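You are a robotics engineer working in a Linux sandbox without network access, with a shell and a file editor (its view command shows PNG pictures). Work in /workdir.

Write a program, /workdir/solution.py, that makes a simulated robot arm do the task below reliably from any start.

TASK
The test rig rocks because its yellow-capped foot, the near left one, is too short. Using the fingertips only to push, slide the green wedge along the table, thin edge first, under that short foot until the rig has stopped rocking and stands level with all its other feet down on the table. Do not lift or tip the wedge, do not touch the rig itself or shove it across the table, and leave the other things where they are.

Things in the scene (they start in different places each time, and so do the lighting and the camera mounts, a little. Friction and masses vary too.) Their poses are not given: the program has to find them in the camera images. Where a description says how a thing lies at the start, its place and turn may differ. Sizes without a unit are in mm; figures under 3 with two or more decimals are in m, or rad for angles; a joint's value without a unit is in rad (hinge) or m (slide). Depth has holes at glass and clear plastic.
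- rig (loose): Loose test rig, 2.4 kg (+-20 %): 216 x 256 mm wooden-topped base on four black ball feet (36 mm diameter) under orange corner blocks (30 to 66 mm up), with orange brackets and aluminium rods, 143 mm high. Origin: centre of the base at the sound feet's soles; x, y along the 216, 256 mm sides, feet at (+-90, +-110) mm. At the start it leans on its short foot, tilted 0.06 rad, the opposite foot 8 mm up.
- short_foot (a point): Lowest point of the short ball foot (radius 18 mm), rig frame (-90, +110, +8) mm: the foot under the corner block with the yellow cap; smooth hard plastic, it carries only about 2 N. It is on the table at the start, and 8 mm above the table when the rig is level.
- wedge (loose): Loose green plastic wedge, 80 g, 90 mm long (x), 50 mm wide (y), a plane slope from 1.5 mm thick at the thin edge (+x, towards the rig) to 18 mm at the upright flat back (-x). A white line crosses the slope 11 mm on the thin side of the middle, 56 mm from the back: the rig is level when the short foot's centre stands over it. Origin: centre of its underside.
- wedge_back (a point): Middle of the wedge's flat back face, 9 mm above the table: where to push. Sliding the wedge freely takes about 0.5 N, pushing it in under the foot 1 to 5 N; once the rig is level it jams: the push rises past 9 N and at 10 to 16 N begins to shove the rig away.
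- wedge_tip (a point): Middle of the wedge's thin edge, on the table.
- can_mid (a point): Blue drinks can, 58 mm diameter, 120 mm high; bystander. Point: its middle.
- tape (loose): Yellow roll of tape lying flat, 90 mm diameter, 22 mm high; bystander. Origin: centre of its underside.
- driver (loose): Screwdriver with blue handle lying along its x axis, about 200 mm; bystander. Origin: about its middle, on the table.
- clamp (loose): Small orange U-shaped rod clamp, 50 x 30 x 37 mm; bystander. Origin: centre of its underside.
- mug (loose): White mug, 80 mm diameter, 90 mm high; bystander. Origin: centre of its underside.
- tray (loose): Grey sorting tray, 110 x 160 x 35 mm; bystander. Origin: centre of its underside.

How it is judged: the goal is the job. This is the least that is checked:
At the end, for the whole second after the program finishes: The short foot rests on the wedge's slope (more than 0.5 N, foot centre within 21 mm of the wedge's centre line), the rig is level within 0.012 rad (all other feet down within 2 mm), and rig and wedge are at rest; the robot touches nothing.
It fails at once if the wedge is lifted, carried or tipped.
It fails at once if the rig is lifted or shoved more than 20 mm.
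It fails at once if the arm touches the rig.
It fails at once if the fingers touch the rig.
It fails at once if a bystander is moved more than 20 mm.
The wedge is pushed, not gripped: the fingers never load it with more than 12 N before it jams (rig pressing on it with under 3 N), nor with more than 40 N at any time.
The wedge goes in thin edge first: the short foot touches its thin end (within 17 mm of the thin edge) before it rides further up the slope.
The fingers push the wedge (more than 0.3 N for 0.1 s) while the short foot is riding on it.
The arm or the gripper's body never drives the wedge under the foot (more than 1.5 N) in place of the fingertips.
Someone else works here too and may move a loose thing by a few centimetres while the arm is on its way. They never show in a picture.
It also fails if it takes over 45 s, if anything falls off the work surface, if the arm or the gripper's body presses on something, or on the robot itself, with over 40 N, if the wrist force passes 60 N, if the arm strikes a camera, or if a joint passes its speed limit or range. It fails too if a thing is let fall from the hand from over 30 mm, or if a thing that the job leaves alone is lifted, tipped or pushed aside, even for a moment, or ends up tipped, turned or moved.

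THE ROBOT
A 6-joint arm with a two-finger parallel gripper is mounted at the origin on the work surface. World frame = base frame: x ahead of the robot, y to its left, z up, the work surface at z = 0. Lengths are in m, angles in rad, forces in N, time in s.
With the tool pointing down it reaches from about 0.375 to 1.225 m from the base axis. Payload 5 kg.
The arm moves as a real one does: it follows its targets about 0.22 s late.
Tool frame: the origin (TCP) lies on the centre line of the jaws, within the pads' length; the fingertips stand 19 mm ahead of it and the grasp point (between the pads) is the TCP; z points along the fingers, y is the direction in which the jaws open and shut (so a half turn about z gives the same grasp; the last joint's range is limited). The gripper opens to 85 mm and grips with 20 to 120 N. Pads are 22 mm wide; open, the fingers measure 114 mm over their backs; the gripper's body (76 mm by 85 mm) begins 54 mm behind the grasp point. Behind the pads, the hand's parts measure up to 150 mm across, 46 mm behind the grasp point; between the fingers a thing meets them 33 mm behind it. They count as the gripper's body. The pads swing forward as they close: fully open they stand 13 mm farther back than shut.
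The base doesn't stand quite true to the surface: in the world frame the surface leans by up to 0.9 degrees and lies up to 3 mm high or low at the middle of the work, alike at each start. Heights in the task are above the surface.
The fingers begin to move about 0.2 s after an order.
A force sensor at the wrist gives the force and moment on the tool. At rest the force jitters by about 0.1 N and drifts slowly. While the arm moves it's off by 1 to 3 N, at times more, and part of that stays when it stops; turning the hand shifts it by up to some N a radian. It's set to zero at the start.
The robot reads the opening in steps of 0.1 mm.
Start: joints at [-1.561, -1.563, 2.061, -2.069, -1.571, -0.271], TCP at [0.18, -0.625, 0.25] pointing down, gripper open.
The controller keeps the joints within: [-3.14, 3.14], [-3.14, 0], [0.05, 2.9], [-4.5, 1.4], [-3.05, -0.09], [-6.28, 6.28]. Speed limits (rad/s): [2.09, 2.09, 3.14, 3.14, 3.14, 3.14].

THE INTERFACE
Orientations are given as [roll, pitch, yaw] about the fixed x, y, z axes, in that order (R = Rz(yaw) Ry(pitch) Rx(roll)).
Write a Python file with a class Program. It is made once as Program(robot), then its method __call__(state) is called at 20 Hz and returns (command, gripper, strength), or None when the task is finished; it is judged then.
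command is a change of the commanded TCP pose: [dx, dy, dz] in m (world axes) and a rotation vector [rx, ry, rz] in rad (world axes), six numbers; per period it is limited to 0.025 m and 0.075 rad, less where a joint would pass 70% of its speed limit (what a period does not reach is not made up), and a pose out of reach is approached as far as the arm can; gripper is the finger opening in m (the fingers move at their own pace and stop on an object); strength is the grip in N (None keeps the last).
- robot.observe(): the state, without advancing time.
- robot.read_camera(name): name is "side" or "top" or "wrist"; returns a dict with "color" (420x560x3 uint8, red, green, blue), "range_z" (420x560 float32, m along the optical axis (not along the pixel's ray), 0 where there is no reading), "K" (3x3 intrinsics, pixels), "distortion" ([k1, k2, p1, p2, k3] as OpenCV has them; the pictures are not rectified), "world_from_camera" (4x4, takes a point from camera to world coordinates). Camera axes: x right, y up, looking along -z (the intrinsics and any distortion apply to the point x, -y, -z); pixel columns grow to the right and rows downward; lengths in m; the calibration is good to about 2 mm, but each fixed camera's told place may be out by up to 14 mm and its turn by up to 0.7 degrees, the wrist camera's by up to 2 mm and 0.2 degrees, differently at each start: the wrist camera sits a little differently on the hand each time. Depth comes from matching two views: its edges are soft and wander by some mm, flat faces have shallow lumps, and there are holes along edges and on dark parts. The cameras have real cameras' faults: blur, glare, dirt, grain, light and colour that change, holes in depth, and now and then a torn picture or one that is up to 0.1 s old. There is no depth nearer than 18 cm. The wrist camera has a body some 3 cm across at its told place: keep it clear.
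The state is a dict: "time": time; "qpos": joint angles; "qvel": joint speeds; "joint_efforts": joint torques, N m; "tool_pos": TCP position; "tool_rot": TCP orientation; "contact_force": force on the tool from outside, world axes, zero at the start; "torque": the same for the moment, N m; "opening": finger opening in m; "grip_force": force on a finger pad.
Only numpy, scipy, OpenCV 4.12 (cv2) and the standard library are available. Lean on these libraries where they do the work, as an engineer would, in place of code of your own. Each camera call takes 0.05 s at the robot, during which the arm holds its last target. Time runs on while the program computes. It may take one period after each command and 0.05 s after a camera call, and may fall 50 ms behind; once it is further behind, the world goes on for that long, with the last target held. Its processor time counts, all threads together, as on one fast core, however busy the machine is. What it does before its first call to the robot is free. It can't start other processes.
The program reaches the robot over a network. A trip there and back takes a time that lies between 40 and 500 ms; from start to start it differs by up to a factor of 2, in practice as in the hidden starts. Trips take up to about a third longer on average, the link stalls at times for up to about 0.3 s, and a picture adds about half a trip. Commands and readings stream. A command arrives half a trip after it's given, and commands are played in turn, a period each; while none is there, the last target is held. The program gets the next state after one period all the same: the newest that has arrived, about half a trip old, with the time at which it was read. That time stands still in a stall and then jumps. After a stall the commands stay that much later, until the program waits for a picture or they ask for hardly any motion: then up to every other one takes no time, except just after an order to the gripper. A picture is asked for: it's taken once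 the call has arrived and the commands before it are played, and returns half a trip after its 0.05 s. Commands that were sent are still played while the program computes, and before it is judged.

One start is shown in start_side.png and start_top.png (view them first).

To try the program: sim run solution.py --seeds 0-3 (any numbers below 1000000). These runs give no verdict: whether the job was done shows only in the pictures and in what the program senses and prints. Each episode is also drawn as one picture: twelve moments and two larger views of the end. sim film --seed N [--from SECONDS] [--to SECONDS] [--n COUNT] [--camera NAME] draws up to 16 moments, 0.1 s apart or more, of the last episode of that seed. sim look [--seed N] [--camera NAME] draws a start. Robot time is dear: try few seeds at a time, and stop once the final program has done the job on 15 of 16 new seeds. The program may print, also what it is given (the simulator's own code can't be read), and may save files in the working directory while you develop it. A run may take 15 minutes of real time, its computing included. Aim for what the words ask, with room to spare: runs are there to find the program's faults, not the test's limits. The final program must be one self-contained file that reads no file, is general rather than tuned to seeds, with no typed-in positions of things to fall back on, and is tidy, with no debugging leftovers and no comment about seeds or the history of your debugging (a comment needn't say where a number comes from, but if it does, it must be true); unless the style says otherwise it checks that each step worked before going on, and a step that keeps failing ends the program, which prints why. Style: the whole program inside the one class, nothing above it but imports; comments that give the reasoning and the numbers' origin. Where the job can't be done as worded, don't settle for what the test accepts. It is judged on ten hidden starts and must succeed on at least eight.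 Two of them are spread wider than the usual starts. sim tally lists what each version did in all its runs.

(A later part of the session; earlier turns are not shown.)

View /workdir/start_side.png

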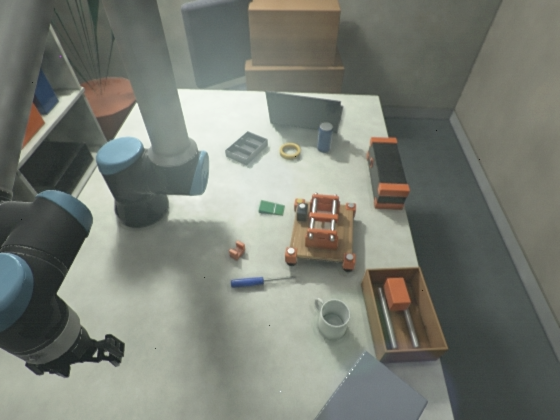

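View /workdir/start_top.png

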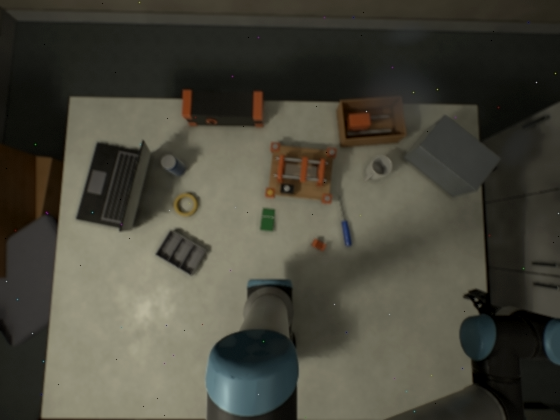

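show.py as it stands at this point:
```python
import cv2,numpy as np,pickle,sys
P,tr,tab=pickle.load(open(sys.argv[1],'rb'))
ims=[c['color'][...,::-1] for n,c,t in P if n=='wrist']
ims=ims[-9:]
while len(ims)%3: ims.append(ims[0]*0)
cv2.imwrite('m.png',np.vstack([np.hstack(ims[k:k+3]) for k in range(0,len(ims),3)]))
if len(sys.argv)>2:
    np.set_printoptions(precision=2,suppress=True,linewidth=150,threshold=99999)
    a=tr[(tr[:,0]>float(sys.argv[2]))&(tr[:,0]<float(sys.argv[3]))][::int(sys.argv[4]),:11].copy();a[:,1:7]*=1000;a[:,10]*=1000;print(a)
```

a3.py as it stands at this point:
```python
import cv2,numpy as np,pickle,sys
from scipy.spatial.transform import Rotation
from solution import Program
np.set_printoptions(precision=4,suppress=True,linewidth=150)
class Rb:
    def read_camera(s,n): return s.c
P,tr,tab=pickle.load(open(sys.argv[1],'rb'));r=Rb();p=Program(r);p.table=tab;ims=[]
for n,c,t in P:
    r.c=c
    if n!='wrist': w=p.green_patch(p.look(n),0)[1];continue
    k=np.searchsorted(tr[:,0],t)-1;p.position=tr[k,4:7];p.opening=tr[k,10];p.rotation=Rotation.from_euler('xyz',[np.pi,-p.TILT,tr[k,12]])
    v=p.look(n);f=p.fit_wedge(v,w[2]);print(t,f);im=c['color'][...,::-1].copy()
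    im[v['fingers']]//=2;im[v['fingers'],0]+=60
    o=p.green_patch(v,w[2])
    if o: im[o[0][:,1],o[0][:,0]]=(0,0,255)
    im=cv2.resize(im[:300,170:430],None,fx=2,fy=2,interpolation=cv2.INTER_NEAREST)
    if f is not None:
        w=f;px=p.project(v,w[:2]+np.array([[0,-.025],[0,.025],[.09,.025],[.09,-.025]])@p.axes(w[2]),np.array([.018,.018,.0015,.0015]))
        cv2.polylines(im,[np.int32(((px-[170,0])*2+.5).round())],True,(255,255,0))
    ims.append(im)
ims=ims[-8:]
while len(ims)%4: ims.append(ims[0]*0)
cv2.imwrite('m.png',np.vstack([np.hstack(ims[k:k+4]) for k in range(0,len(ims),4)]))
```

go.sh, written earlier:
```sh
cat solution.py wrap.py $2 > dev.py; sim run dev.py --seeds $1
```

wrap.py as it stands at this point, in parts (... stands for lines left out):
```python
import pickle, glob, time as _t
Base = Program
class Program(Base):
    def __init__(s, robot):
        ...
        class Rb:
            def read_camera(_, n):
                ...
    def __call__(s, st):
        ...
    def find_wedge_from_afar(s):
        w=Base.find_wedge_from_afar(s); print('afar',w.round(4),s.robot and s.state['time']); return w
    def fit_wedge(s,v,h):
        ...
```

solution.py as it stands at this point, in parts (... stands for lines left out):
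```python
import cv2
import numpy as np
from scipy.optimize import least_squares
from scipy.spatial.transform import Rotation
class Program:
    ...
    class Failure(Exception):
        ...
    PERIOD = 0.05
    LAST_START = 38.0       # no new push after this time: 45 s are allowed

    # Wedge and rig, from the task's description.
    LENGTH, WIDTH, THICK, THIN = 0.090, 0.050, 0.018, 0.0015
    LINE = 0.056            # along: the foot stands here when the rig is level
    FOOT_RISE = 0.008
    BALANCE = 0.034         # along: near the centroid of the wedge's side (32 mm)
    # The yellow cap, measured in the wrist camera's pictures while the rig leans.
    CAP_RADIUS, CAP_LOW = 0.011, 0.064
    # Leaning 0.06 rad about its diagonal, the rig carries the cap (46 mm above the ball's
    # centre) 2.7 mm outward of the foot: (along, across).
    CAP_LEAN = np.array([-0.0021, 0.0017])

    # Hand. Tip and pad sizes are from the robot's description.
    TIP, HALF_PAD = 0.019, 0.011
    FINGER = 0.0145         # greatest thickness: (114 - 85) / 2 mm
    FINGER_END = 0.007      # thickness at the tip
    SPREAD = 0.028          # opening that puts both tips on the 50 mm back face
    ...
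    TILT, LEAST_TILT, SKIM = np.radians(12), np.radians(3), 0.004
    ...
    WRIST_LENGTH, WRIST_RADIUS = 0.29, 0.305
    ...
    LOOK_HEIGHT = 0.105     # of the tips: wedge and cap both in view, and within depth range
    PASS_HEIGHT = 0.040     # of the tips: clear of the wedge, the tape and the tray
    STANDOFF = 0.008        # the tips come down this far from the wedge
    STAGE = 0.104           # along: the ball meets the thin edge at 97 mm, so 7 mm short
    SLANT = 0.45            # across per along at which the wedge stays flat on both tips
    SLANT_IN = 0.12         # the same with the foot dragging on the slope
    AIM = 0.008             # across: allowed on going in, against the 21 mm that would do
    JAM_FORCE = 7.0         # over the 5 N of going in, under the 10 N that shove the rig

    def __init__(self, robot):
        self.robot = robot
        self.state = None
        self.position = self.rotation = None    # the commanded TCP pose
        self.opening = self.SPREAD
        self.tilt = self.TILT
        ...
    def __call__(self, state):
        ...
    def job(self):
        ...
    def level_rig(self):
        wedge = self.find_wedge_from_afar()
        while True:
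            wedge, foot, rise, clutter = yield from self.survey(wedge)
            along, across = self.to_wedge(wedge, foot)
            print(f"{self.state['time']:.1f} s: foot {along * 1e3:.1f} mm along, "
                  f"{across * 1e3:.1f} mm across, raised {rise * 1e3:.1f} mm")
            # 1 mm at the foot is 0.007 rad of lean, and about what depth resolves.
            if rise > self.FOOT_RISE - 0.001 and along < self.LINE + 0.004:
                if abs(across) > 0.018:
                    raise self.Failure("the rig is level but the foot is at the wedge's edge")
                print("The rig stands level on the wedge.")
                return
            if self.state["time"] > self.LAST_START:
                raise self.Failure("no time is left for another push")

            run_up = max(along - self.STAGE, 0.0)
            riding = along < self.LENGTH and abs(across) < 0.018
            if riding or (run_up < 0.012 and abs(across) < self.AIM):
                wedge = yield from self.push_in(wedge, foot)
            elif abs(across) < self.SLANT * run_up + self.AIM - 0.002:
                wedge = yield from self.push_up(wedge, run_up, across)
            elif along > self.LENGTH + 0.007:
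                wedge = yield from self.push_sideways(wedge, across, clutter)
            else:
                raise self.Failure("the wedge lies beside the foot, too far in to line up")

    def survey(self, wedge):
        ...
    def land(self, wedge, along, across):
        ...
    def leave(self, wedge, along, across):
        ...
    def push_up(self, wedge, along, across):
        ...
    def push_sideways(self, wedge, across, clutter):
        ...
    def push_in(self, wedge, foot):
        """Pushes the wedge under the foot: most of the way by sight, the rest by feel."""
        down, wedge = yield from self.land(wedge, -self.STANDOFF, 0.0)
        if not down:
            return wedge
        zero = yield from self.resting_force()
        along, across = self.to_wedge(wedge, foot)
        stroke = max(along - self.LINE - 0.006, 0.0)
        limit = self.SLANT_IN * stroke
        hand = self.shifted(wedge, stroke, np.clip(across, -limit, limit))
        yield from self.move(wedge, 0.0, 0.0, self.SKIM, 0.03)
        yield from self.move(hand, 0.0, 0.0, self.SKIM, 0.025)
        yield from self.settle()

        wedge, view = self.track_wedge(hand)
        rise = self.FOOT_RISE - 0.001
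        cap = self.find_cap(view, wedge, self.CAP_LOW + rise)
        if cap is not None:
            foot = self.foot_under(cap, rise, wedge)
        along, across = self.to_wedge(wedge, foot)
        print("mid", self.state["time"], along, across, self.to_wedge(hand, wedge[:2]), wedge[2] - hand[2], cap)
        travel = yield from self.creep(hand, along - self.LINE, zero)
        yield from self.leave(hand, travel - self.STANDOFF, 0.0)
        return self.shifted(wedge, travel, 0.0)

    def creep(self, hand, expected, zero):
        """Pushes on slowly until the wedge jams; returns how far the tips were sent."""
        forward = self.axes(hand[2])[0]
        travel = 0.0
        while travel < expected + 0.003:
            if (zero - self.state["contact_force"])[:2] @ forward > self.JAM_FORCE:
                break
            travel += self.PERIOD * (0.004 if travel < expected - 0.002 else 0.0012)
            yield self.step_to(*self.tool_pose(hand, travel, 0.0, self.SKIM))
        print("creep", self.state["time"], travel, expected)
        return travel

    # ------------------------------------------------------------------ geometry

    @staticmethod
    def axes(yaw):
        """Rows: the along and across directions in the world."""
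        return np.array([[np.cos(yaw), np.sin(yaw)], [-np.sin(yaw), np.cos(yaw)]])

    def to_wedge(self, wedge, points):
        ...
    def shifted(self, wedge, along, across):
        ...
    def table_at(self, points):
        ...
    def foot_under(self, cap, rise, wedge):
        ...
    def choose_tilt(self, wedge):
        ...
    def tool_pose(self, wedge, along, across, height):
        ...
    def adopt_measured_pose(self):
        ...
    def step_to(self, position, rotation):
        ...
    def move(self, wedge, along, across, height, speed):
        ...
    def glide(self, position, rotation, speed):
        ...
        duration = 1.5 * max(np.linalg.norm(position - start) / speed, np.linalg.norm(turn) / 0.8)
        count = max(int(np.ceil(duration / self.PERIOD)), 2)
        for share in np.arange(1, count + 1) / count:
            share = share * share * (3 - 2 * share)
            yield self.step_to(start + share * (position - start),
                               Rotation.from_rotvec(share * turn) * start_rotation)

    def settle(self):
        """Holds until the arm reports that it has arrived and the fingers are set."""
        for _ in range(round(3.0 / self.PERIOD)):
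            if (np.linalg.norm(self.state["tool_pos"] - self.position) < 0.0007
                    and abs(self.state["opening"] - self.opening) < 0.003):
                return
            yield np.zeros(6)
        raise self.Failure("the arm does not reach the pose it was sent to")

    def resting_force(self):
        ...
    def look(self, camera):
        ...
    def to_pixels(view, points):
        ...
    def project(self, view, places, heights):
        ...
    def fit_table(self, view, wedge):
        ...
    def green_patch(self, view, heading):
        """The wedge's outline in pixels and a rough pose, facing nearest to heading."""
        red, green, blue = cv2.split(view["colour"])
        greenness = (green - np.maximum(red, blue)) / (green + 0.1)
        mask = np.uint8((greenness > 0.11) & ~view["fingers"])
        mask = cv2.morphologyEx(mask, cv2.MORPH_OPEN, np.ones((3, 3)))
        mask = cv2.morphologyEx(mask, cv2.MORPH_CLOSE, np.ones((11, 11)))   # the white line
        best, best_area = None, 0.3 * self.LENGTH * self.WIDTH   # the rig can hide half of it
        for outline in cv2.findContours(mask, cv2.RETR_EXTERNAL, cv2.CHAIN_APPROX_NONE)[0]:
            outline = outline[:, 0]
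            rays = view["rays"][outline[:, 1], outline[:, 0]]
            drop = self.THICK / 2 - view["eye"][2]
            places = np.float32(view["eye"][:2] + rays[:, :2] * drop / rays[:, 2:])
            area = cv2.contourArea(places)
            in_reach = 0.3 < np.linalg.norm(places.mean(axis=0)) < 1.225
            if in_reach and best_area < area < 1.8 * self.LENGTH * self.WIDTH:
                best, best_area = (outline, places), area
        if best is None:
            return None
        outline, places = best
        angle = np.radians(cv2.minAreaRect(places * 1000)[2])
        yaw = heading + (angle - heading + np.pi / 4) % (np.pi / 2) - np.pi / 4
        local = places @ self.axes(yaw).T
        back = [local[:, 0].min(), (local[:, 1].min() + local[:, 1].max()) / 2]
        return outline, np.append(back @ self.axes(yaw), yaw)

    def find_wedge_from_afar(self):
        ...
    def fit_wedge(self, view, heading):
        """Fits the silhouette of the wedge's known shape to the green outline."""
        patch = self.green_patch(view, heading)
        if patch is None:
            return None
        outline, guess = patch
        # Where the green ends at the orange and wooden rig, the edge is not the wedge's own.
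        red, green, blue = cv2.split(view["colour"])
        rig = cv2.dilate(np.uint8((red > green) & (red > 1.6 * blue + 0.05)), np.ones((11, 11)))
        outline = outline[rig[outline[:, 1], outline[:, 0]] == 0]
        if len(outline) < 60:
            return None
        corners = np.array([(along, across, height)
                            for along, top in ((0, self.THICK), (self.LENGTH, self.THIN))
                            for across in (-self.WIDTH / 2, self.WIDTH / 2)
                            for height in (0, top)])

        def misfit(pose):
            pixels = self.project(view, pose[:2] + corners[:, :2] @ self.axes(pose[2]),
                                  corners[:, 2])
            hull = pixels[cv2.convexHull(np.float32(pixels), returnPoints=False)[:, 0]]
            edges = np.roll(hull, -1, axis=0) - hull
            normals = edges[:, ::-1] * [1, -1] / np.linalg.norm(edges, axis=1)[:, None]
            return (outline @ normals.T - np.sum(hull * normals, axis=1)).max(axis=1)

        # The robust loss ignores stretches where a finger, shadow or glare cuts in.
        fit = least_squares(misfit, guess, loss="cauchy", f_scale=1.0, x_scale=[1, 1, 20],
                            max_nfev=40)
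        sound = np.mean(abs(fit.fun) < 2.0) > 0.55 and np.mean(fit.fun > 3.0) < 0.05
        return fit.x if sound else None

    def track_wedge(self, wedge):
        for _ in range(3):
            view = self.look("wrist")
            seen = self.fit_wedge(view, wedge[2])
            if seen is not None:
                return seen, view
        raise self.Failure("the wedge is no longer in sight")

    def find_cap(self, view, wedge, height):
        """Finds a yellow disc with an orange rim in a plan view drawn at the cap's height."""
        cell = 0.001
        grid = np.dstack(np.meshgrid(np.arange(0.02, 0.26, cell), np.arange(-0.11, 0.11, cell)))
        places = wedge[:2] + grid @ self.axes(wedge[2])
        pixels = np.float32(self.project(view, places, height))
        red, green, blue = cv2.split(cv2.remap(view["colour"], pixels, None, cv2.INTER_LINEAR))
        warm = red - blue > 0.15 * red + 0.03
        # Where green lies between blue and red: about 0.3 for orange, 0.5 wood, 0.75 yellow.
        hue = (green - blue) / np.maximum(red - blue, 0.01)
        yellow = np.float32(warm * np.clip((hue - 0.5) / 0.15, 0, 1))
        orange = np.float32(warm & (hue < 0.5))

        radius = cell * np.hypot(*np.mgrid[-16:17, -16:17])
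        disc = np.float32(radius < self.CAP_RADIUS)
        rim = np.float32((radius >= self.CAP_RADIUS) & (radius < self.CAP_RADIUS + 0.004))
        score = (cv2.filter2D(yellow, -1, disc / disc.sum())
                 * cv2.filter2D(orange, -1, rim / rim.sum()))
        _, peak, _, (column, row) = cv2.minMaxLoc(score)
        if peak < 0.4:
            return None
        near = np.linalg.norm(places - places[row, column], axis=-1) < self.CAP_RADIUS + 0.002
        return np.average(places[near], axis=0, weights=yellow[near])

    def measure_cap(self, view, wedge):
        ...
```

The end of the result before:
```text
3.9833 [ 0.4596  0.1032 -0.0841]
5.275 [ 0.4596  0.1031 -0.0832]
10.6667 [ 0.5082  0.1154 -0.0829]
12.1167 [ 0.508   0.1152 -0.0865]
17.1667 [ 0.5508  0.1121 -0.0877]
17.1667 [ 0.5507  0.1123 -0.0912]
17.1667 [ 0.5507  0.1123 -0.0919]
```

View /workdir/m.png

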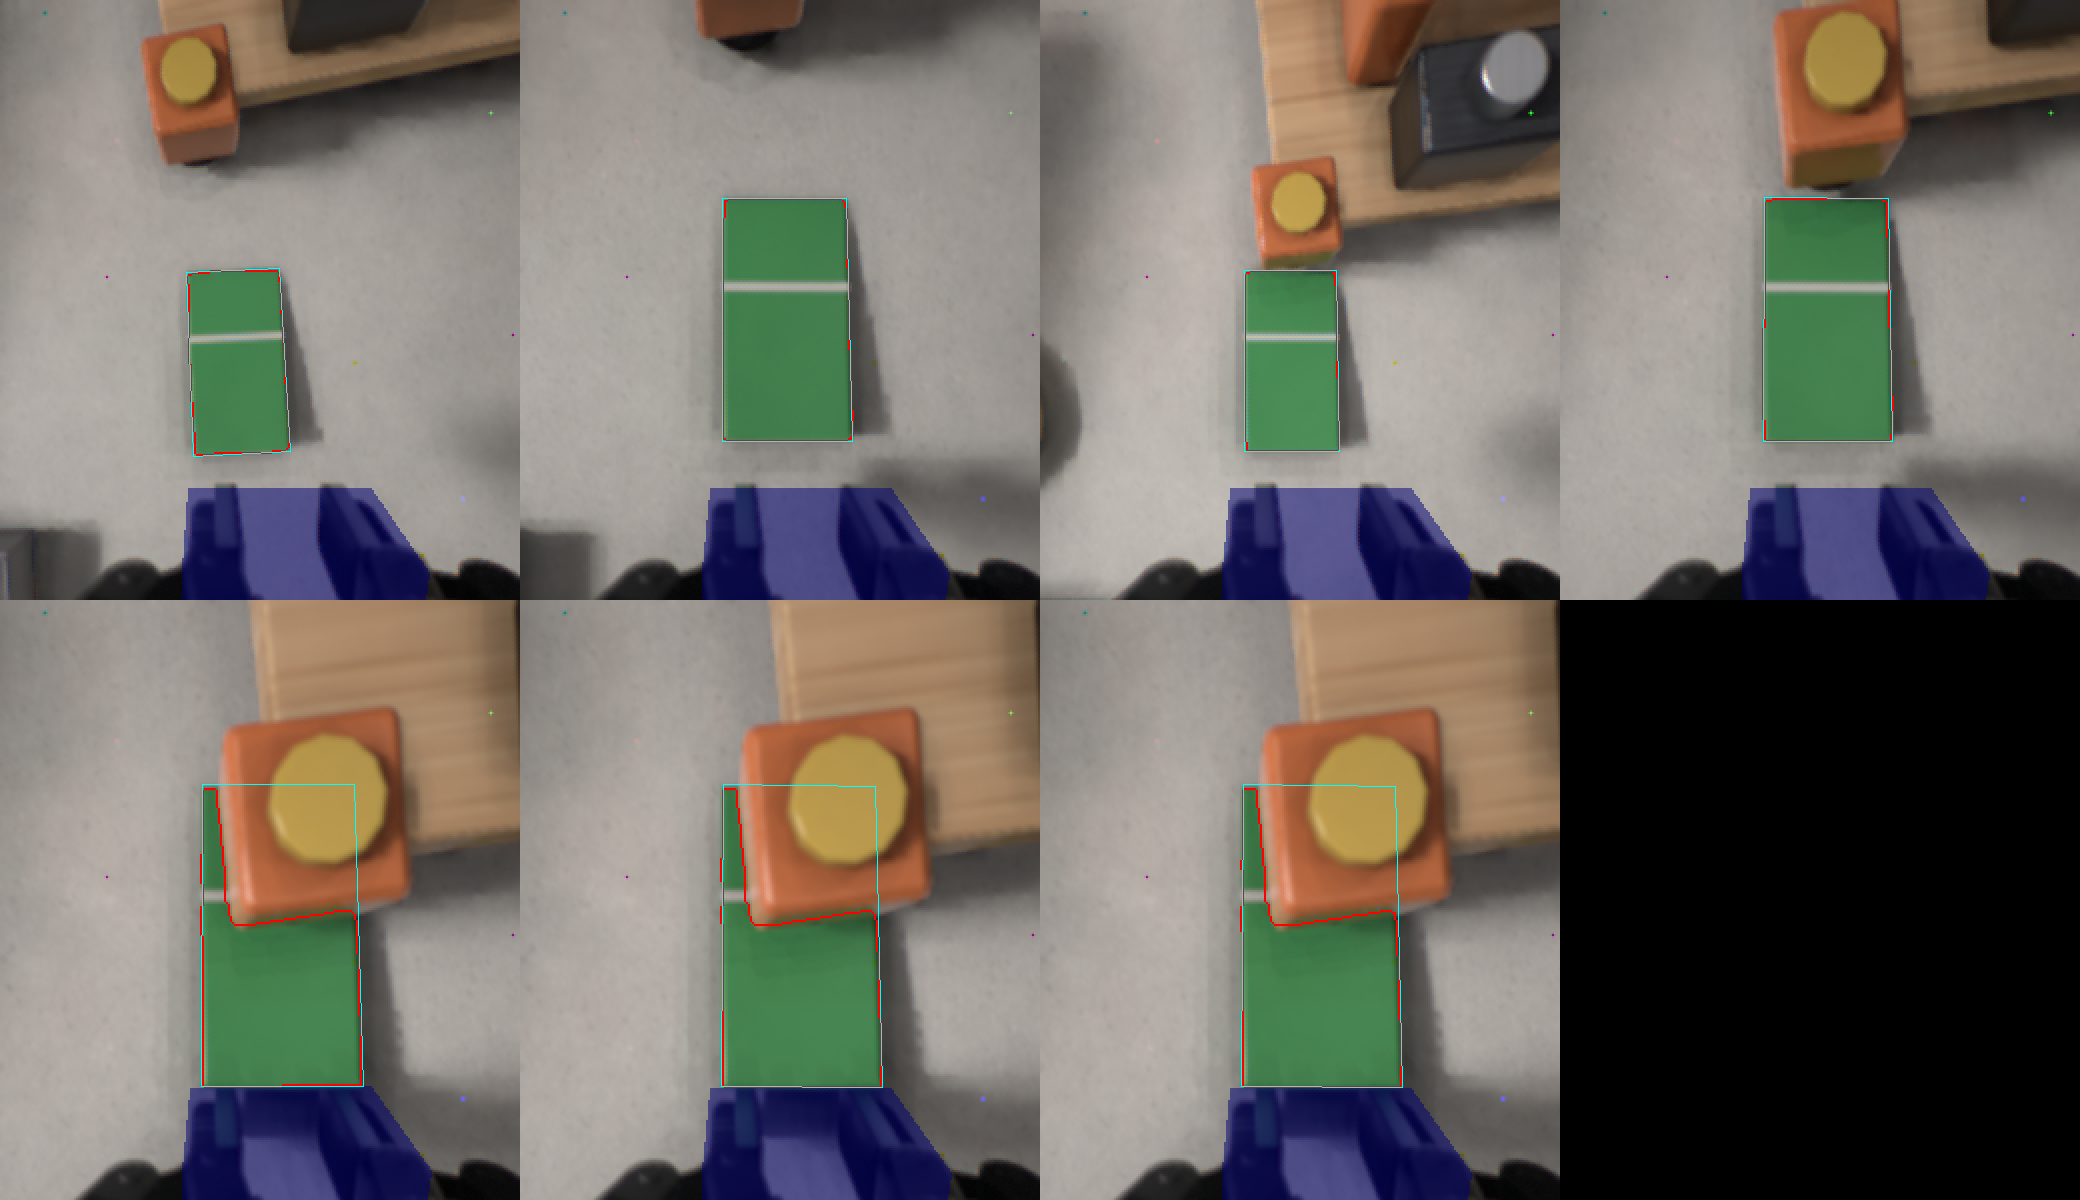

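```bash
cd /workdir; python3 - <<'E'
s=open('solution.py').read()
a=s.index("        wedge, view = self.track_wedge(hand)")
b=s.index("    def creep(")
s=s[:a]+'''        travel = yield from self.creep(hand, along - stroke - self.LINE, zero)
        yield from self.leave(hand, travel - self.STANDOFF, 0.0)
        return self.shifted(hand, travel, 0.0)

'''+s[b:]
open('solution.py','w').write(s)
E
sh go.sh 1-2
```

```text
seed 1: ran (25.78 s)
  peaks (forces smoothed over 0.04 s; joint_speed as a share of its limit): {'wrist_N': 6.84, 'joint_speed': 0.43}
  printed:
    afar [0.4171 0.1142 0.0987] 0.0
      fit 4.1 [0.4295 0.0956 0.1833]
    4.1 s: foot 145.3 mm along, 7.8 mm across, raised -0.4 mm
      fit 5.5 [0.4295 0.0956 0.1828]
      fit 10.7 [0.4667 0.1101 0.1594]
    10.7 s: foot 106.1 mm along, 3.0 mm across, raised -0.3 mm
      fit 12.2 [0.4664 0.1096 0.1788]
    creep 22.4583 0.009039999999999996 0.005999999999999998
      fit 24.2 [0.5171 0.1209 0.1517]
    24.2 s: foot 55.8 mm along, 0.6 mm across, raised 7.8 mm
    The rig stands level on the wedge.
    d/r002_18244.pk q3max 2.7786564935092573 table [0.00150964 0.00789529 0.00161492]
seed 2: ran (25.37 s)
  peaks (forces smoothed over 0.04 s; joint_speed as a share of its limit): {'wrist_N': 6.05, 'joint_speed': 0.45}
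  printed:
    afar [ 0.4992  0.1668 -0.4331] 0.0
      fit 4.4 [ 0.4845  0.1626 -0.3931]
    4.4 s: foot 134.5 mm along, 9.7 mm across, raised -0.5 mm
      fit 5.7 [ 0.4842  0.1612 -0.3675]
      fit 10.5 [ 0.5105  0.1602 -0.3428]
    10.5 s: foot 110.0 mm along, -3.5 mm across, raised -0.4 mm
      fit 11.8 [ 0.5113  0.1602 -0.3573]
    creep 22.175 0.009039999999999996 0.005999999999999998
      fit 23.8 [ 0.5618  0.1386 -0.3983]
    23.8 s: foot 56.0 mm along, 2.6 mm across, raised 7.3 mm
    The rig stands level on the wedge.
    d/r001_16694.pk q3max 2.6155730931687584 table [0.00263459 0.00654954 0.00118172]
seed 1 drawn, picture: /workdir/pics/film_7_1.png
seed 2 drawn, picture: /workdir/pics/film_7_2.png
2 run
```

```bash
cd /workdir; python3 show.py d/r002* 13 23.3 4; python3 show.py d/r001* 16 23 4; python3 a3.py d/r001*
```

View /workdir/m.png

View /workdir/pics/film_7_2.png

```text
[[ 13.02 444.35 106.18  52.86 444.03 105.61  28.55   0.02   5.08   1.31  27.98]
 [ 13.22 444.22 105.84  39.31 444.03 105.6   28.02   1.59   5.28   1.67  27.98]
 [ 13.42 443.99 105.66  30.43 444.03 105.6   28.02   0.18   5.44   0.42  27.98]
 [ 13.62 443.99 105.62  28.35 444.03 105.6   28.02   0.38   5.76   0.76  27.98]
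 [ 13.82 444.03 105.6   28.07 444.03 105.6   28.02   0.5    5.9    0.79  27.98]
 [ 14.01 444.   105.62  28.02 447.31 106.19  28.03   0.5    5.91   0.81  27.98]
 [ 14.22 444.32 105.69  28.02 451.63 106.97  28.04   0.32   5.62   0.82  27.98]
 [ 14.41 447.18 106.17  28.04 452.29 107.1   28.04   0.08   6.11   0.85  27.98]
 [ 14.62 450.82 106.8   28.05 453.91 107.44  28.05   0.44   6.11   0.76  27.98]
 [ 14.82 452.24 107.09  28.05 456.59 108.01  28.05   0.27   5.57   0.67  27.98]
 [ 15.02 453.89 107.45  28.04 460.12 108.76  28.06  -0.11   5.15   1.03  27.98]
 [ 15.22 456.48 108.    28.05 464.29 109.64  28.08  -0.45   5.72   0.5   27.98]
 [ 15.42 459.91 108.72  28.05 468.88 110.61  28.09   0.32   5.39   1.37  27.98]
 [ 15.62 463.91 109.57  28.   473.69 111.62  28.1   -3.01   5.01   2.58  27.98]
 [ 15.81 468.17 110.49  28.01 478.5  112.64  28.11  -1.8    5.58   1.73  27.98]
 [ 16.01 472.79 111.47  28.01 483.09 113.61  28.13  -1.84   4.72   2.17  27.98]
 [ 16.21 477.59 112.49  28.05 487.26 114.49  28.14  -2.37   5.34   1.8   27.98]
 [ 16.42 482.36 113.49  28.04 490.79 115.24  28.15  -2.01   5.43   1.91  27.98]
 [ 16.62 486.56 114.37  28.06 493.47 115.81  28.15  -1.41   5.42   2.23  27.98]
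 [ 16.82 490.16 115.14  28.09 495.09 116.15  28.16  -2.     5.57   2.    27.98]
 [ 17.01 492.8  115.7   28.08 495.48 116.23  28.16  -1.7    5.21   2.24  27.98]
 [ 17.21 494.58 116.06  28.09 495.48 116.23  28.16  -1.93   5.75   1.99  27.98]
 [ 17.41 495.21 116.2   28.09 496.26 116.37  28.16  -1.87   5.38   1.89  27.98]
 [ 17.62 495.42 116.28  28.1  497.05 116.51  28.16  -1.84   5.54   2.    27.98]
 [ 17.79 495.93 116.34  28.09 497.84 116.66  28.17  -1.64   5.46   1.97  27.98]
 [ 18.02 496.7  116.5   28.08 498.63 116.8   28.17  -1.81   5.53   2.14  27.98]
 [ 18.22 497.5  116.63  28.09 499.41 116.94  28.17  -1.52   5.47   2.46  27.98]
 [ 18.42 498.29 116.77  28.1  499.65 116.98  28.17  -1.8    5.25   2.15  27.98]
 [ 18.61 499.03 116.9   28.1  499.89 117.03  28.17  -1.61   5.54   1.97  27.98]
 [ 18.81 499.45 117.    28.11 500.12 117.07  28.17  -1.55   5.34   2.02  27.98]
 [ 19.02 499.71 117.04  28.1  500.36 117.11  28.17  -1.68   5.3    2.03  27.98]
 [ 19.22 499.94 117.09  28.09 500.59 117.16  28.17  -1.65   5.11   2.18  27.98]
 [ 19.42 500.21 117.12  28.12 500.83 117.2   28.17  -1.59   5.3    2.02  27.98]
 [ 19.62 500.44 117.17  28.11 501.07 117.24  28.17  -1.84   5.36   2.13  27.98]
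 [ 19.82 500.67 117.21  28.11 501.3  117.28  28.17  -1.79   5.23   2.25  27.98]
 [ 20.   500.86 117.24  28.1  501.54 117.33  28.17  -1.95   5.39   2.23  27.98]
 [ 20.22 501.11 117.29  28.1  501.78 117.37  28.18  -2.25   5.47   2.43  27.98]
 [ 20.42 501.33 117.33  28.08 502.01 117.41  28.18  -2.18   5.33   2.43  27.98]
 [ 20.62 501.54 117.37  28.06 502.25 117.45  28.18  -2.83   4.89   2.66  27.98]
 [ 20.82 501.78 117.4   28.08 502.48 117.5   28.18  -2.81   4.88   2.8   27.98]
 [ 21.01 501.99 117.45  28.07 502.72 117.54  28.18  -3.16   5.03   2.91  27.98]
 [ 21.2  502.2  117.51  28.07 502.96 117.58  28.18  -3.27   5.08   3.16  27.98]
 [ 21.42 502.41 117.55  28.03 503.19 117.62  28.18  -3.5    4.91   3.47  27.98]
 [ 21.62 502.66 117.57  28.04 503.43 117.67  28.18  -4.11   4.96   3.66  27.98]
 [ 21.81 502.87 117.64  28.04 503.66 117.71  28.18  -4.06   4.58   4.04  27.98]
 [ 22.01 503.07 117.68  28.02 503.9  117.75  28.18  -4.24   4.78   3.66  27.98]
 [ 22.21 503.28 117.71  28.01 504.14 117.8   28.18  -4.56   4.76   4.09  27.98]
 [ 22.42 503.5  117.76  28.   504.37 117.84  28.18  -5.16   4.68   4.53  27.98]
 [ 22.61 503.7  117.82  27.98 499.6  116.98  28.17  -5.08   4.62   4.47  27.98]
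 [ 22.82 503.56 117.73  28.04 496.5  116.42  29.71  -0.37   5.53   1.45  27.98]
 [ 23.02 499.83 117.    28.17 496.5  116.42  52.77   0.63   6.09   0.78  27.98]
 [ 23.21 496.98 116.55  31.76 497.45 116.59  68.98   1.19   5.89   0.02  27.98]]
[[ 16.02 528.12 152.19  28.4  535.21 149.2   28.46  -2.12   2.11   1.9   27.98]
 [ 16.23 532.1  150.5   28.41 538.05 147.98  28.46  -2.27   2.1    1.72  27.98]
 [ 16.43 535.46 149.05  28.39 540.02 147.14  28.46  -2.     2.36   1.53  27.98]
 [ 16.62 538.16 147.91  28.41 540.92 146.75  28.46  -2.38   2.67   1.31  27.98]
 [ 16.79 539.69 147.23  28.4  540.96 146.74  28.46  -2.22   2.02   1.3   27.98]
 [ 17.01 540.6  146.85  28.39 541.34 146.6   28.46  -2.14   2.3    1.4   27.98]
 [ 17.19 540.75 146.79  28.39 542.09 146.32  28.46  -2.39   2.1    1.55  27.98]
 [ 17.43 541.27 146.6   28.39 542.84 146.04  28.46  -2.55   2.25   1.3   27.98]
 [ 17.62 542.05 146.29  28.39 543.59 145.76  28.46  -2.26   2.05   1.68  27.98]
 [ 17.82 542.83 146.01  28.41 544.33 145.48  28.46  -2.11   2.49   1.35  27.98]
 [ 18.02 543.56 145.72  28.38 544.82 145.29  28.46  -2.34   2.06   1.6   27.98]
 [ 18.23 544.28 145.46  28.4  545.05 145.21  28.46  -2.03   2.1    1.57  27.98]
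 [ 18.43 544.65 145.33  28.39 545.27 145.13  28.46  -2.45   2.29   1.69  27.98]
 [ 18.62 544.9  145.23  28.4  545.5  145.04  28.46  -2.09   2.11   1.61  27.98]
 [ 18.82 545.12 145.15  28.4  545.72 144.96  28.46  -2.15   2.32   1.5   27.98]
 [ 18.97 545.28 145.08  28.4  545.95 144.87  28.46  -2.13   2.55   1.51  27.98]
 [ 19.23 545.57 144.97  28.39 546.17 144.79  28.46  -2.37   2.36   1.71  27.98]
 [ 19.43 545.77 144.91  28.4  546.4  144.71  28.46  -2.32   2.27   1.32  27.98]
 [ 19.62 546.01 144.81  28.4  546.62 144.62  28.46  -2.4    2.16   1.21  27.98]
 [ 19.82 546.23 144.74  28.39 546.85 144.54  28.46  -2.32   2.33   1.62  27.98]
 [ 20.02 546.47 144.66  28.4  547.07 144.46  28.46  -2.3    2.41   1.82  27.98]
 [ 20.23 546.66 144.55  28.38 547.29 144.37  28.46  -2.35   2.71   1.51  27.98]
 [ 20.43 546.89 144.49  28.38 547.52 144.29  28.46  -2.76   2.54   2.02  27.98]
 [ 20.62 547.12 144.43  28.4  547.74 144.2   28.46  -3.     2.51   1.68  27.98]
 [ 20.82 547.31 144.32  28.36 547.97 144.12  28.46  -3.41   2.72   2.2   27.98]
 [ 21.02 547.56 144.25  28.4  548.19 144.04  28.46  -3.22   2.79   2.32  27.98]
 [ 21.23 547.72 144.18  28.35 548.42 143.95  28.46  -3.75   2.7    2.2   27.98]
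 [ 21.43 547.95 144.09  28.35 548.64 143.87  28.46  -3.82   2.92   2.53  27.98]
 [ 21.62 548.16 144.03  28.36 548.87 143.78  28.46  -4.14   3.09   2.68  27.98]
 [ 21.82 548.37 143.94  28.34 549.09 143.7   28.46  -4.18   2.77   3.    27.98]
 [ 22.02 548.55 143.87  28.33 549.32 143.62  28.46  -4.35   2.71   2.93  27.98]
 [ 22.23 548.76 143.79  28.31 547.95 144.13  28.46  -4.58   3.1    3.25  27.98]
 [ 22.43 548.92 143.74  28.32 542.35 146.22  28.46  -4.69   2.98   3.16  27.98]
 [ 22.62 546.65 144.6   28.49 541.94 146.37  39.85   0.12   0.85   0.63  27.98]
 [ 22.82 542.93 145.95  29.34 541.94 146.37  62.91   0.17   1.39   0.01  27.98]]
4.3833 [ 0.4845  0.1626 -0.3931]
5.725 [ 0.4842  0.1612 -0.3675]
10.4833 [ 0.5105  0.1602 -0.3428]
11.8333 [ 0.5113  0.1602 -0.3574]
23.825 [ 0.5618  0.1386 -0.3983]
```

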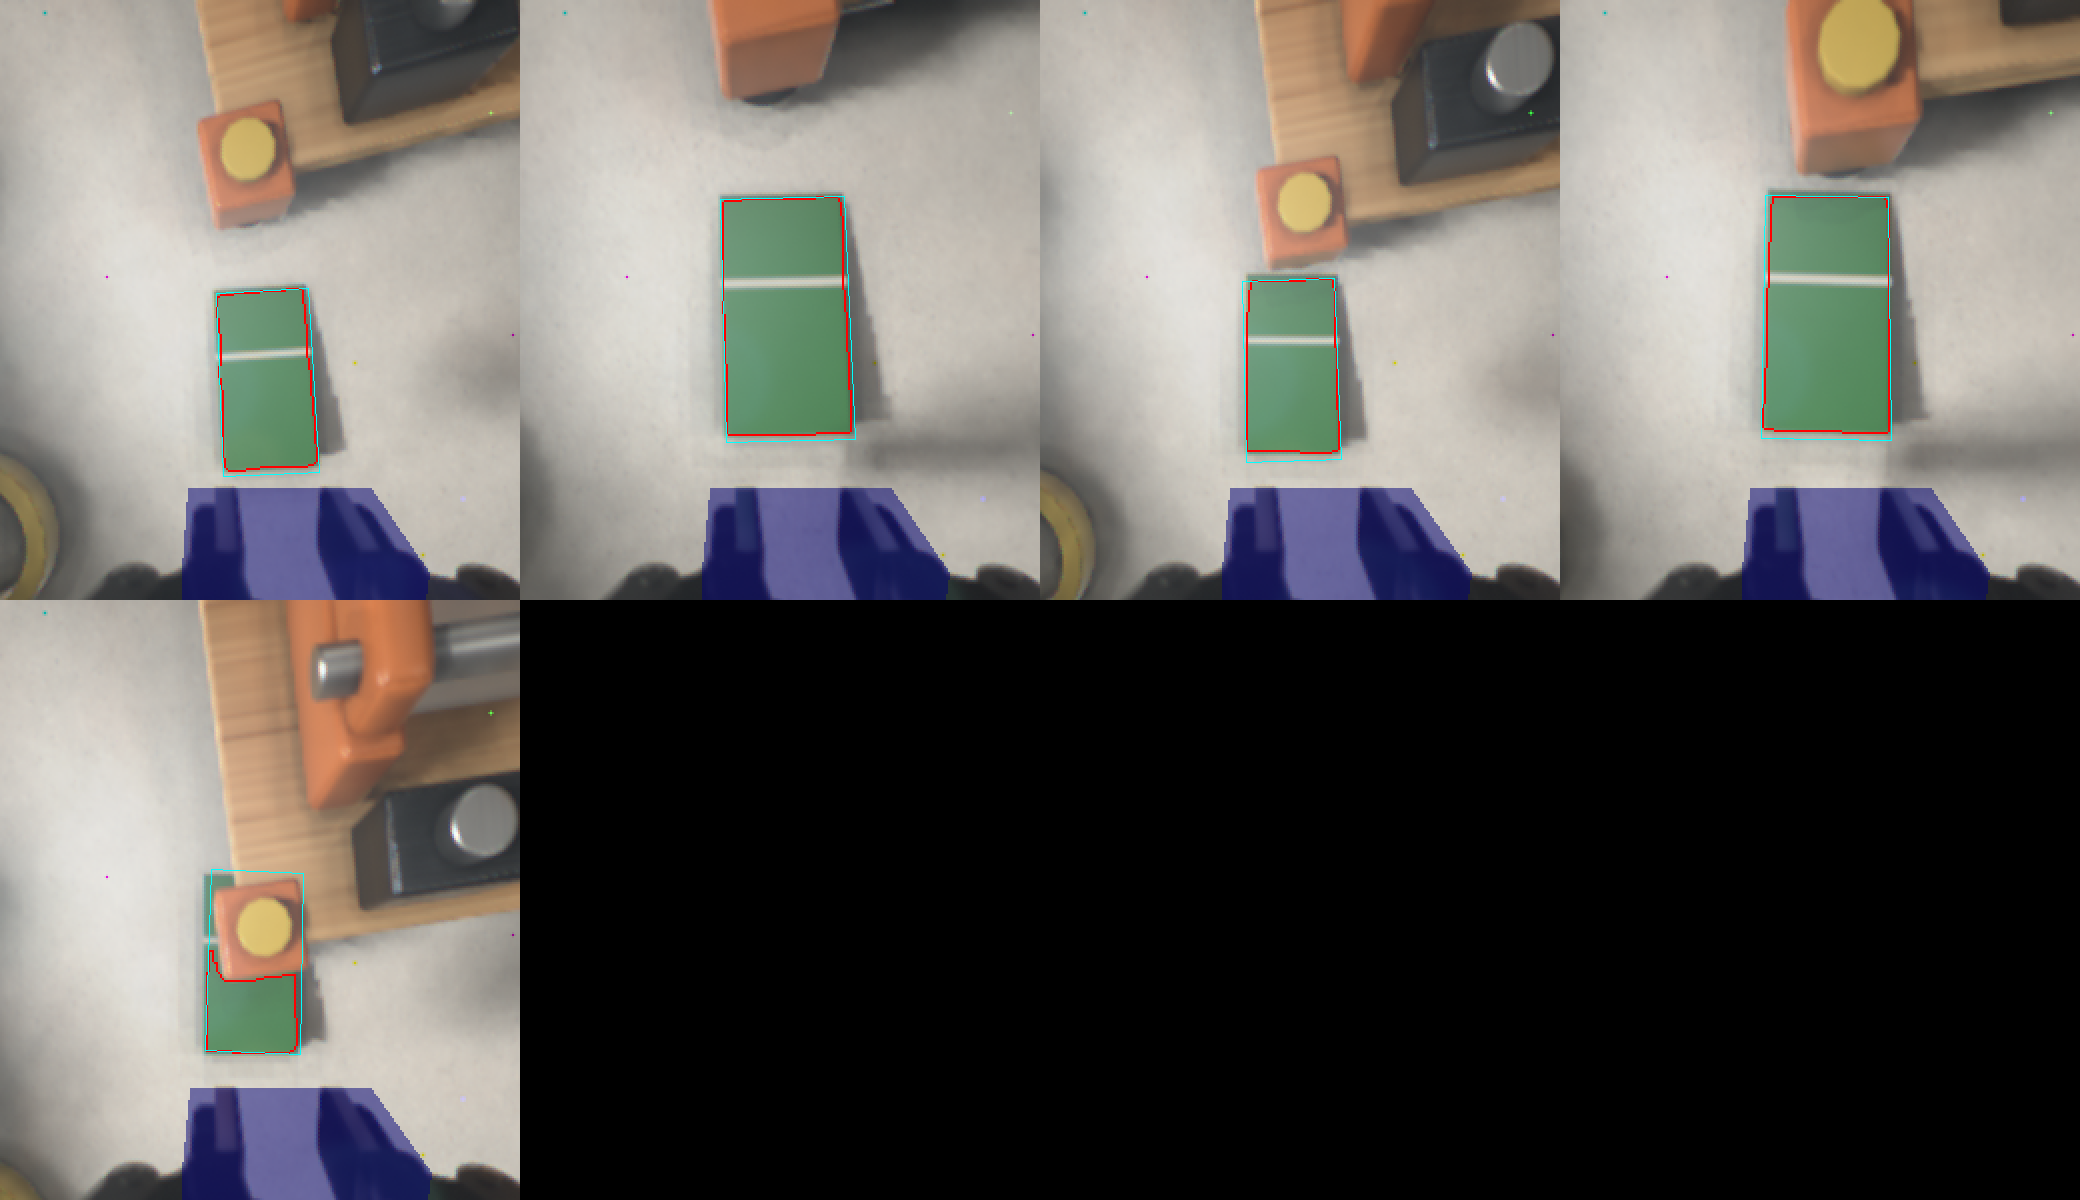

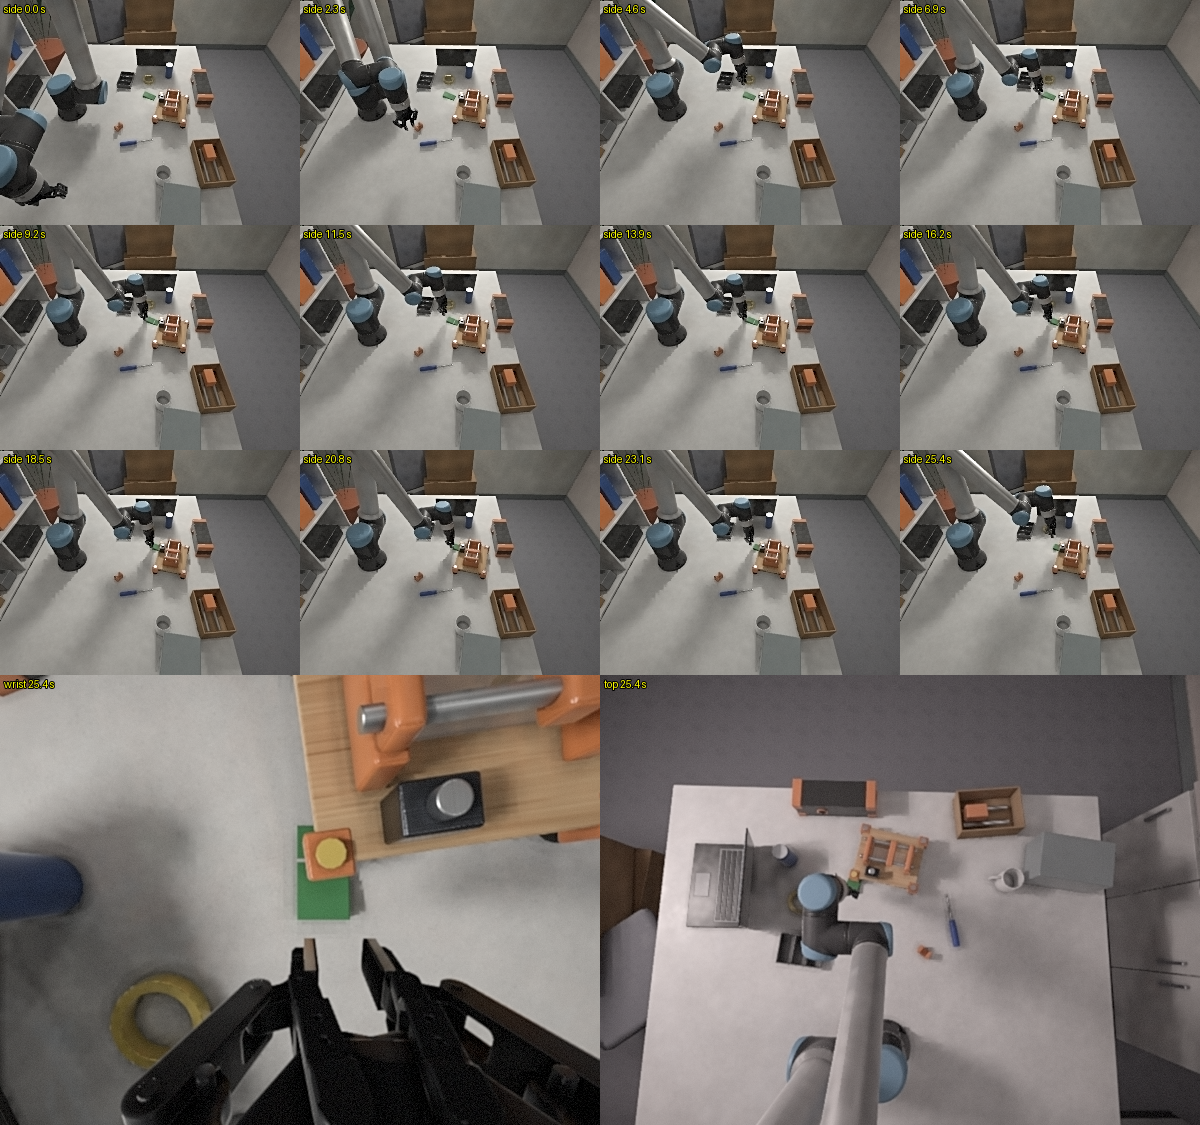

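```bash
cd /workdir; python3 - <<'E'
s=open('solution.py').read()
def rep(a,b):
    global s
    assert s.count(a)==1,a
    s=s.replace(a,b)
rep('''        mask = np.uint8((greenness > 0.11) & ~view["fingers"])
''','''        greenness[view["fingers"]] = 0
        # Haze and glare wash the colour out, so the cut follows the greenest spot.
        cut = np.clip(0.33 * cv2.blur(greenness, (9, 9)).max(), 0.05, 0.11)
        mask = np.uint8(greenness > cut)
''')
rep('''        def misfit(pose):
''','''        def misfit(pose):
            """Pixels outside the silhouette; pose[3] is how far blur has swollen the outline."""
''')
rep('''            return (outline @ normals.T - np.sum(hull * normals, axis=1)).max(axis=1)
''','''            outside = (outline @ normals.T - np.sum(hull * normals, axis=1)).max(axis=1)
            return outside - pose[3]
''')
rep('''        fit = least_squares(misfit, guess, loss="cauchy", f_scale=1.0, x_scale=[1, 1, 20],
                            max_nfev=40)
''','''        fit = least_squares(misfit, np.append(guess, -0.5), loss="cauchy", f_scale=1.5,
                            x_scale=[0.001, 0.001, 0.02, 1], max_nfev=40)
''')
rep('''        return fit.x if sound else None''','''        return fit.x[:3] if sound and abs(fit.x[3]) < 3.0 else None''')
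rep("0.011, 0.064","0.011, 0.0636")
a=s.index("    def land(");b=s.index("    # ------------------------------------------------------------------ geometry")
s=s[:a]+'''    def land(self, wedge, foot, along, across):
        """Sets the tips down by the wedge, if a last look finds nothing moved by someone else.

        Returns whether they are down, and the wedge's pose.
        """
        yield from self.move(wedge, along, across, self.PASS_HEIGHT, 0.15)
        yield from self.settle()
        for _ in range(3):
            view = self.look("wrist")
            seen = self.fit_wedge(view, wedge[2])
            if seen is not None:
                break
        else:
            print("The wedge is not in clear view; looking again.")
            return False, wedge
        # The cap shows from this low only when the wedge is close to it, which is when it
        # matters. Its height is not measured here, hence the wider allowance.
        cap = self.find_cap(view, seen, self.CAP_LOW + self.FOOT_RISE / 2)
        if (np.linalg.norm(seen[:2] - wedge[:2]) > 0.005 or abs(seen[2] - wedge[2]) > 0.08
                or (cap is not None and np.linalg.norm(cap - foot) > 0.010)):
            print("Something has been moved; looking again.")
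            return False, seen
        if not (yield from self.move(seen, along, across, self.SKIM, 0.08, self.PUSH_LIMIT)):
            yield from self.leave(seen, 0.0, 0.0)
            return False, seen
        yield from self.settle()
        return True, seen

    def leave(self, wedge, along, across):
        """Backs the tips off the wedge before raising them, so they cannot lift it."""
        away = np.append(np.array([along, across]) @ self.axes(wedge[2]), 0.0)
        yield from self.glide(self.position + away, self.rotation, 0.04)
        yield from self.glide(self.position + [0, 0, self.PASS_HEIGHT], self.rotation, 0.15)

    def stroke(self, wedge, along, across, slant, speed):
        """Closes up to the back face, then pushes on no steeper a slant than is stable.

        Returns whether it met no undue force, and where that should have left the wedge.
        """
        goal = self.shifted(wedge, along, np.clip(across, -slant * along, slant * along))
        for pose in (wedge, goal):
            if not (yield from self.move(pose, 0.0, 0.0, self.SKIM, speed, self.PUSH_LIMIT)):
                return False, wedge
        return True, goal

    def push_up(self, wedge, foot):
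        """Pushes the free wedge to just short of the foot."""
        down, wedge = yield from self.land(wedge, foot, -self.STANDOFF, 0.0)
        if down:
            along, across = self.to_wedge(wedge, foot)
            _, wedge = yield from self.stroke(wedge, max(along - self.STAGE, 0.0), across,
                                              self.SLANT, 0.04)
            yield from self.leave(wedge, -self.STANDOFF, 0.0)
        return wedge

    def push_sideways(self, wedge, foot, clutter):
        """Slides the wedge across with the flat back of a finger, at its balance point."""
        side = -np.sign(self.to_wedge(wedge, foot)[1])
        along = self.BALANCE + self.HALF_PAD
        touch = side * (self.WIDTH / 2 + self.FINGER_END)
        start = touch + side * self.STANDOFF
        near = self.to_wedge(wedge, clutter) - [self.BALANCE, start + side * 0.006]
        if np.sum((abs(near[:, 0]) < self.HALF_PAD + 0.005) & (abs(near[:, 1]) < 0.014)) > 20:
            raise self.Failure("there is no room for the fingers beside the wedge")
        self.opening = 0.0
        down, wedge = yield from self.land(wedge, foot, along, start)
        if down:
            wedge = self.shifted(wedge, 0.0, self.to_wedge(wedge, foot)[1])
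            yield from self.move(wedge, along, touch, self.SKIM, 0.04, self.PUSH_LIMIT)
            yield from self.leave(wedge, 0.0, side * self.STANDOFF)
        return wedge

    def push_in(self, wedge, foot):
        """Pushes the wedge under the foot: most of the way by sight, the rest by feel."""
        down, wedge = yield from self.land(wedge, foot, -self.STANDOFF, 0.0)
        if not down:
            return wedge
        zero = yield from self.resting_force()
        along, across = self.to_wedge(wedge, foot)
        free, wedge = yield from self.stroke(wedge, max(along - self.LINE - 0.003, 0.0), across,
                                             self.SLANT_IN, 0.025)
        if free:
            yield from self.settle()
            wedge = yield from self.creep(wedge, foot, zero)
        yield from self.leave(wedge, -self.STANDOFF, 0.0)
        return wedge

    def creep(self, wedge, foot, zero):
        """Pushes on until the wedge jams, or the tips are well past where it should have.

        In the jam the force grows by about 1.5 N a millimetre and the arm answers about
        0.5 s late, so at 2 mm/s it peaks some 1.5 N over JAM_FORCE.
        """
        forward = self.axes(wedge[2])[0]
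        pushes = [0.0, 0.0]
        while self.to_wedge(wedge, foot)[0] > self.LINE - 0.008:
            pushes.append((zero - self.state["contact_force"])[:2] @ forward)
            if np.median(pushes[-3:]) > self.JAM_FORCE:
                break
            wedge = self.shifted(wedge, 0.002 * self.PERIOD, 0.0)
            yield self.step_to(*self.tool_pose(wedge, 0.0, 0.0, self.SKIM))
        print(f"Pushed the wedge in with {max(pushes):.1f} N.")
        return wedge

'''+s[b:]
rep("self.push_up(wedge, run_up, across)","self.push_up(wedge, foot)")
rep("self.push_sideways(wedge, across, clutter)","self.push_sideways(wedge, foot, clutter)")
rep('''    JAM_FORCE = 7.0         # over the 5 N of going in, under the 10 N that shove the rig
''','''    JAM_FORCE = 6.5         # over the 5 N of going in, under the 10 N that shove the rig
    PUSH_LIMIT = 9.0        # a stroke that meets this force has struck something
''')
a=s.index("    def move(");b=s.index("    def settle(")
s=s[:a]+'''    def move(self, wedge, along, across, height, speed, limit=np.inf):
        return (yield from self.glide(*self.tool_pose(wedge, along, across, height), speed, limit))

    def glide(self, position, rotation, speed, limit=np.inf):
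        """Straight move that eases in and out; speed is its peak, 1.5 times its mean.

        Stops short, and returns False, if the force on the tool changes by more than limit.
        """
        start, start_rotation = self.position, self.rotation
        start_force = np.array(self.state["contact_force"])
        turn = (rotation * start_rotation.inv()).as_rotvec()
        duration = 1.5 * max(np.linalg.norm(position - start) / speed, np.linalg.norm(turn) / 0.8)
        count = max(int(np.ceil(duration / self.PERIOD)), 2)
        for share in np.arange(1, count + 1) / count:
            if np.linalg.norm(self.state["contact_force"] - start_force) > limit:
                print("The fingers met more force than expected; backing off.")
                yield self.step_to(np.array(self.state["tool_pos"]), self.rotation)
                return False
            share = share * share * (3 - 2 * share)
            yield self.step_to(start + share * (position - start),
                               Rotation.from_rotvec(share * turn) * start_rotation)
        return True

'''+s[b:]
a=s.index("    def track_wedge(");b=s.index("    def find_cap(")
s=s[:a]+s[b:]
open('solution.py','w').write(s)
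w=open('wrap.py').read()
w=w.replace("w=Base.find_wedge_from_afar(s);","w=Base.find_wedge_from_afar(s); s.first=len(s.pics);")
open('wrap.py','w').write(w)
E
python3 a3.py d/r001*;  python3 a3.py d/r002*; sh go.sh 10-13
```

```text
4.3833 [ 0.4857  0.1617 -0.3699]
5.725 [ 0.4856  0.1614 -0.3723]
10.4833 [ 0.5128  0.1598 -0.3613]
11.8333 [ 0.5129  0.1597 -0.3682]
23.825 [ 0.5604  0.1399 -0.3719]
4.075 [0.4296 0.0954 0.1884]
5.5417 [0.4295 0.0957 0.1828]
10.7083 [0.4661 0.1094 0.1849]
12.175 [0.4663 0.1095 0.1858]
24.1583 [0.5165 0.1205 0.1734]
seed 10: ran (22.87 s)
  peaks (forces smoothed over 0.04 s; joint_speed as a share of its limit): {'wrist_N': 7.71, 'joint_speed': 0.37}
  printed:
    afar [0.4898 0.0471 0.0292] 0.0
      fit 3.9 [ 0.4868  0.0463 -0.0563]
    3.9 s: foot 137.9 mm along, 3.3 mm across, raised 0.0 mm
      fit 5.4 [ 0.4867  0.0464 -0.0598]
      fit 10.1 [ 0.5187  0.048  -0.0559]
    10.1 s: foot 106.7 mm along, -0.1 mm across, raised -0.0 mm
      fit 11.5 [ 0.5183  0.0476 -0.0585]
    Pushed the wedge in with 6.8 N.
      fit 21.3 [ 0.5698  0.0453 -0.0573]
    21.3 s: foot 56.4 mm along, -1.1 mm across, raised 7.9 mm
    The rig stands level on the wedge.
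    d/r003_8419.pk q3max 2.6884234840910404 table [ 0.00290355  0.00845476 -0.00014438]
seed 11: ran (25.17 s)
  peaks (forces smoothed over 0.04 s; joint_speed as a share of its limit): {'wrist_N': 7.76, 'joint_speed': 0.47}
  printed:
    afar [ 0.4529  0.1587 -0.3247] 0.0
      fit 4.2 [ 0.4692  0.1598 -0.3774]
    4.2 s: foot 151.3 mm along, 0.2 mm across, raised 0.0 mm
      fit 5.6 [ 0.4692  0.1599 -0.3806]
      fit 10.7 [ 0.5111  0.1437 -0.381 ]
    10.7 s: foot 107.4 mm along, 0.5 mm across, raised 0.4 mm
      fit 12.1 [ 0.5107  0.1435 -0.3835]
    Pushed the wedge in with 6.7 N.
      fit 23.6 [ 0.5618  0.1242 -0.3832]
    23.6 s: foot 54.9 mm along, -0.1 mm across, raised 8.5 mm
    The rig stands level on the wedge.
    d/r005_10763.pk q3max 2.660811312303419 table [0.0015501  0.00511867 0.00022352]
seed 12: ran (30.34 s)
  peaks (forces smoothed over 0.04 s; joint_speed as a share of its limit): {'wrist_N': 8.35, 'joint_speed': 0.58}
  printed:
    afar [ 0.3721  0.2512 -0.2983] 0.0
      fit 4.7 [ 0.3768  0.2394 -0.3048]
    4.7 s: foot 141.1 mm along, 24.4 mm across, raised 0.4 mm
      fit 6.4 [ 0.3778  0.2395 -0.3067]
      fit 10.9 [ 0.3924  0.2698 -0.5109]
    10.9 s: foot 134.2 mm along, 18.3 mm across, raised 0.3 mm
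      fit 12.4 [ 0.3923  0.2693 -0.5115]
      fit 17.1 [ 0.4235  0.2669 -0.512 ]
    17.1 s: foot 105.8 mm along, 5.9 mm across, raised 0.4 mm
      fit 18.6 [ 0.4236  0.2665 -0.5123]
    Pushed the wedge in with 7.0 N.
      fit 28.7 [ 0.4716  0.2472 -0.5304]
    28.7 s: foot 55.8 mm along, 1.3 mm across, raised 8.5 mm
    The rig stands level on the wedge.
    d/r006_17185.pk q3max 2.7247367502871005 table [3.44671892e-03 8.93835433e-03 7.03191556e-05]
seed 13: ran (24.82 s)
  peaks (forces smoothed over 0.04 s; joint_speed as a share of its limit): {'wrist_N': 8.48, 'joint_speed': 0.42}
  printed:
    afar [ 0.4796  0.106  -0.3324] 0.0
      fit 4.1 [ 0.4634  0.0916 -0.2965]
    4.1 s: foot 154.8 mm along, 4.2 mm across, raised 0.1 mm
      fit 5.7 [ 0.4634  0.0918 -0.3021]
      fit 11.1 [ 0.5121  0.0816 -0.2989]
    11.1 s: foot 105.8 mm along, -0.1 mm across, raised 0.1 mm
      fit 12.6 [ 0.5121  0.0817 -0.3013]
    Pushed the wedge in with 6.7 N.
      fit 23.1 [ 0.5609  0.0666 -0.301 ]
    23.1 s: foot 56.1 mm along, 0.1 mm across, raised 8.0 mm
    The rig stands level on the wedge.
    d/r004_9676.pk q3max 2.699114935314929 table [0.00442131 0.00531886 0.00089924]
seed 10 drawn, picture: /workdir/pics/film_11_10.png
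seed 11 drawn, picture: /workdir/pics/film_11_11.png
seed 12 drawn, picture: /workdir/pics/film_11_12.png
seed 13 drawn, picture: /workdir/pics/film_11_13.png
4 run
```

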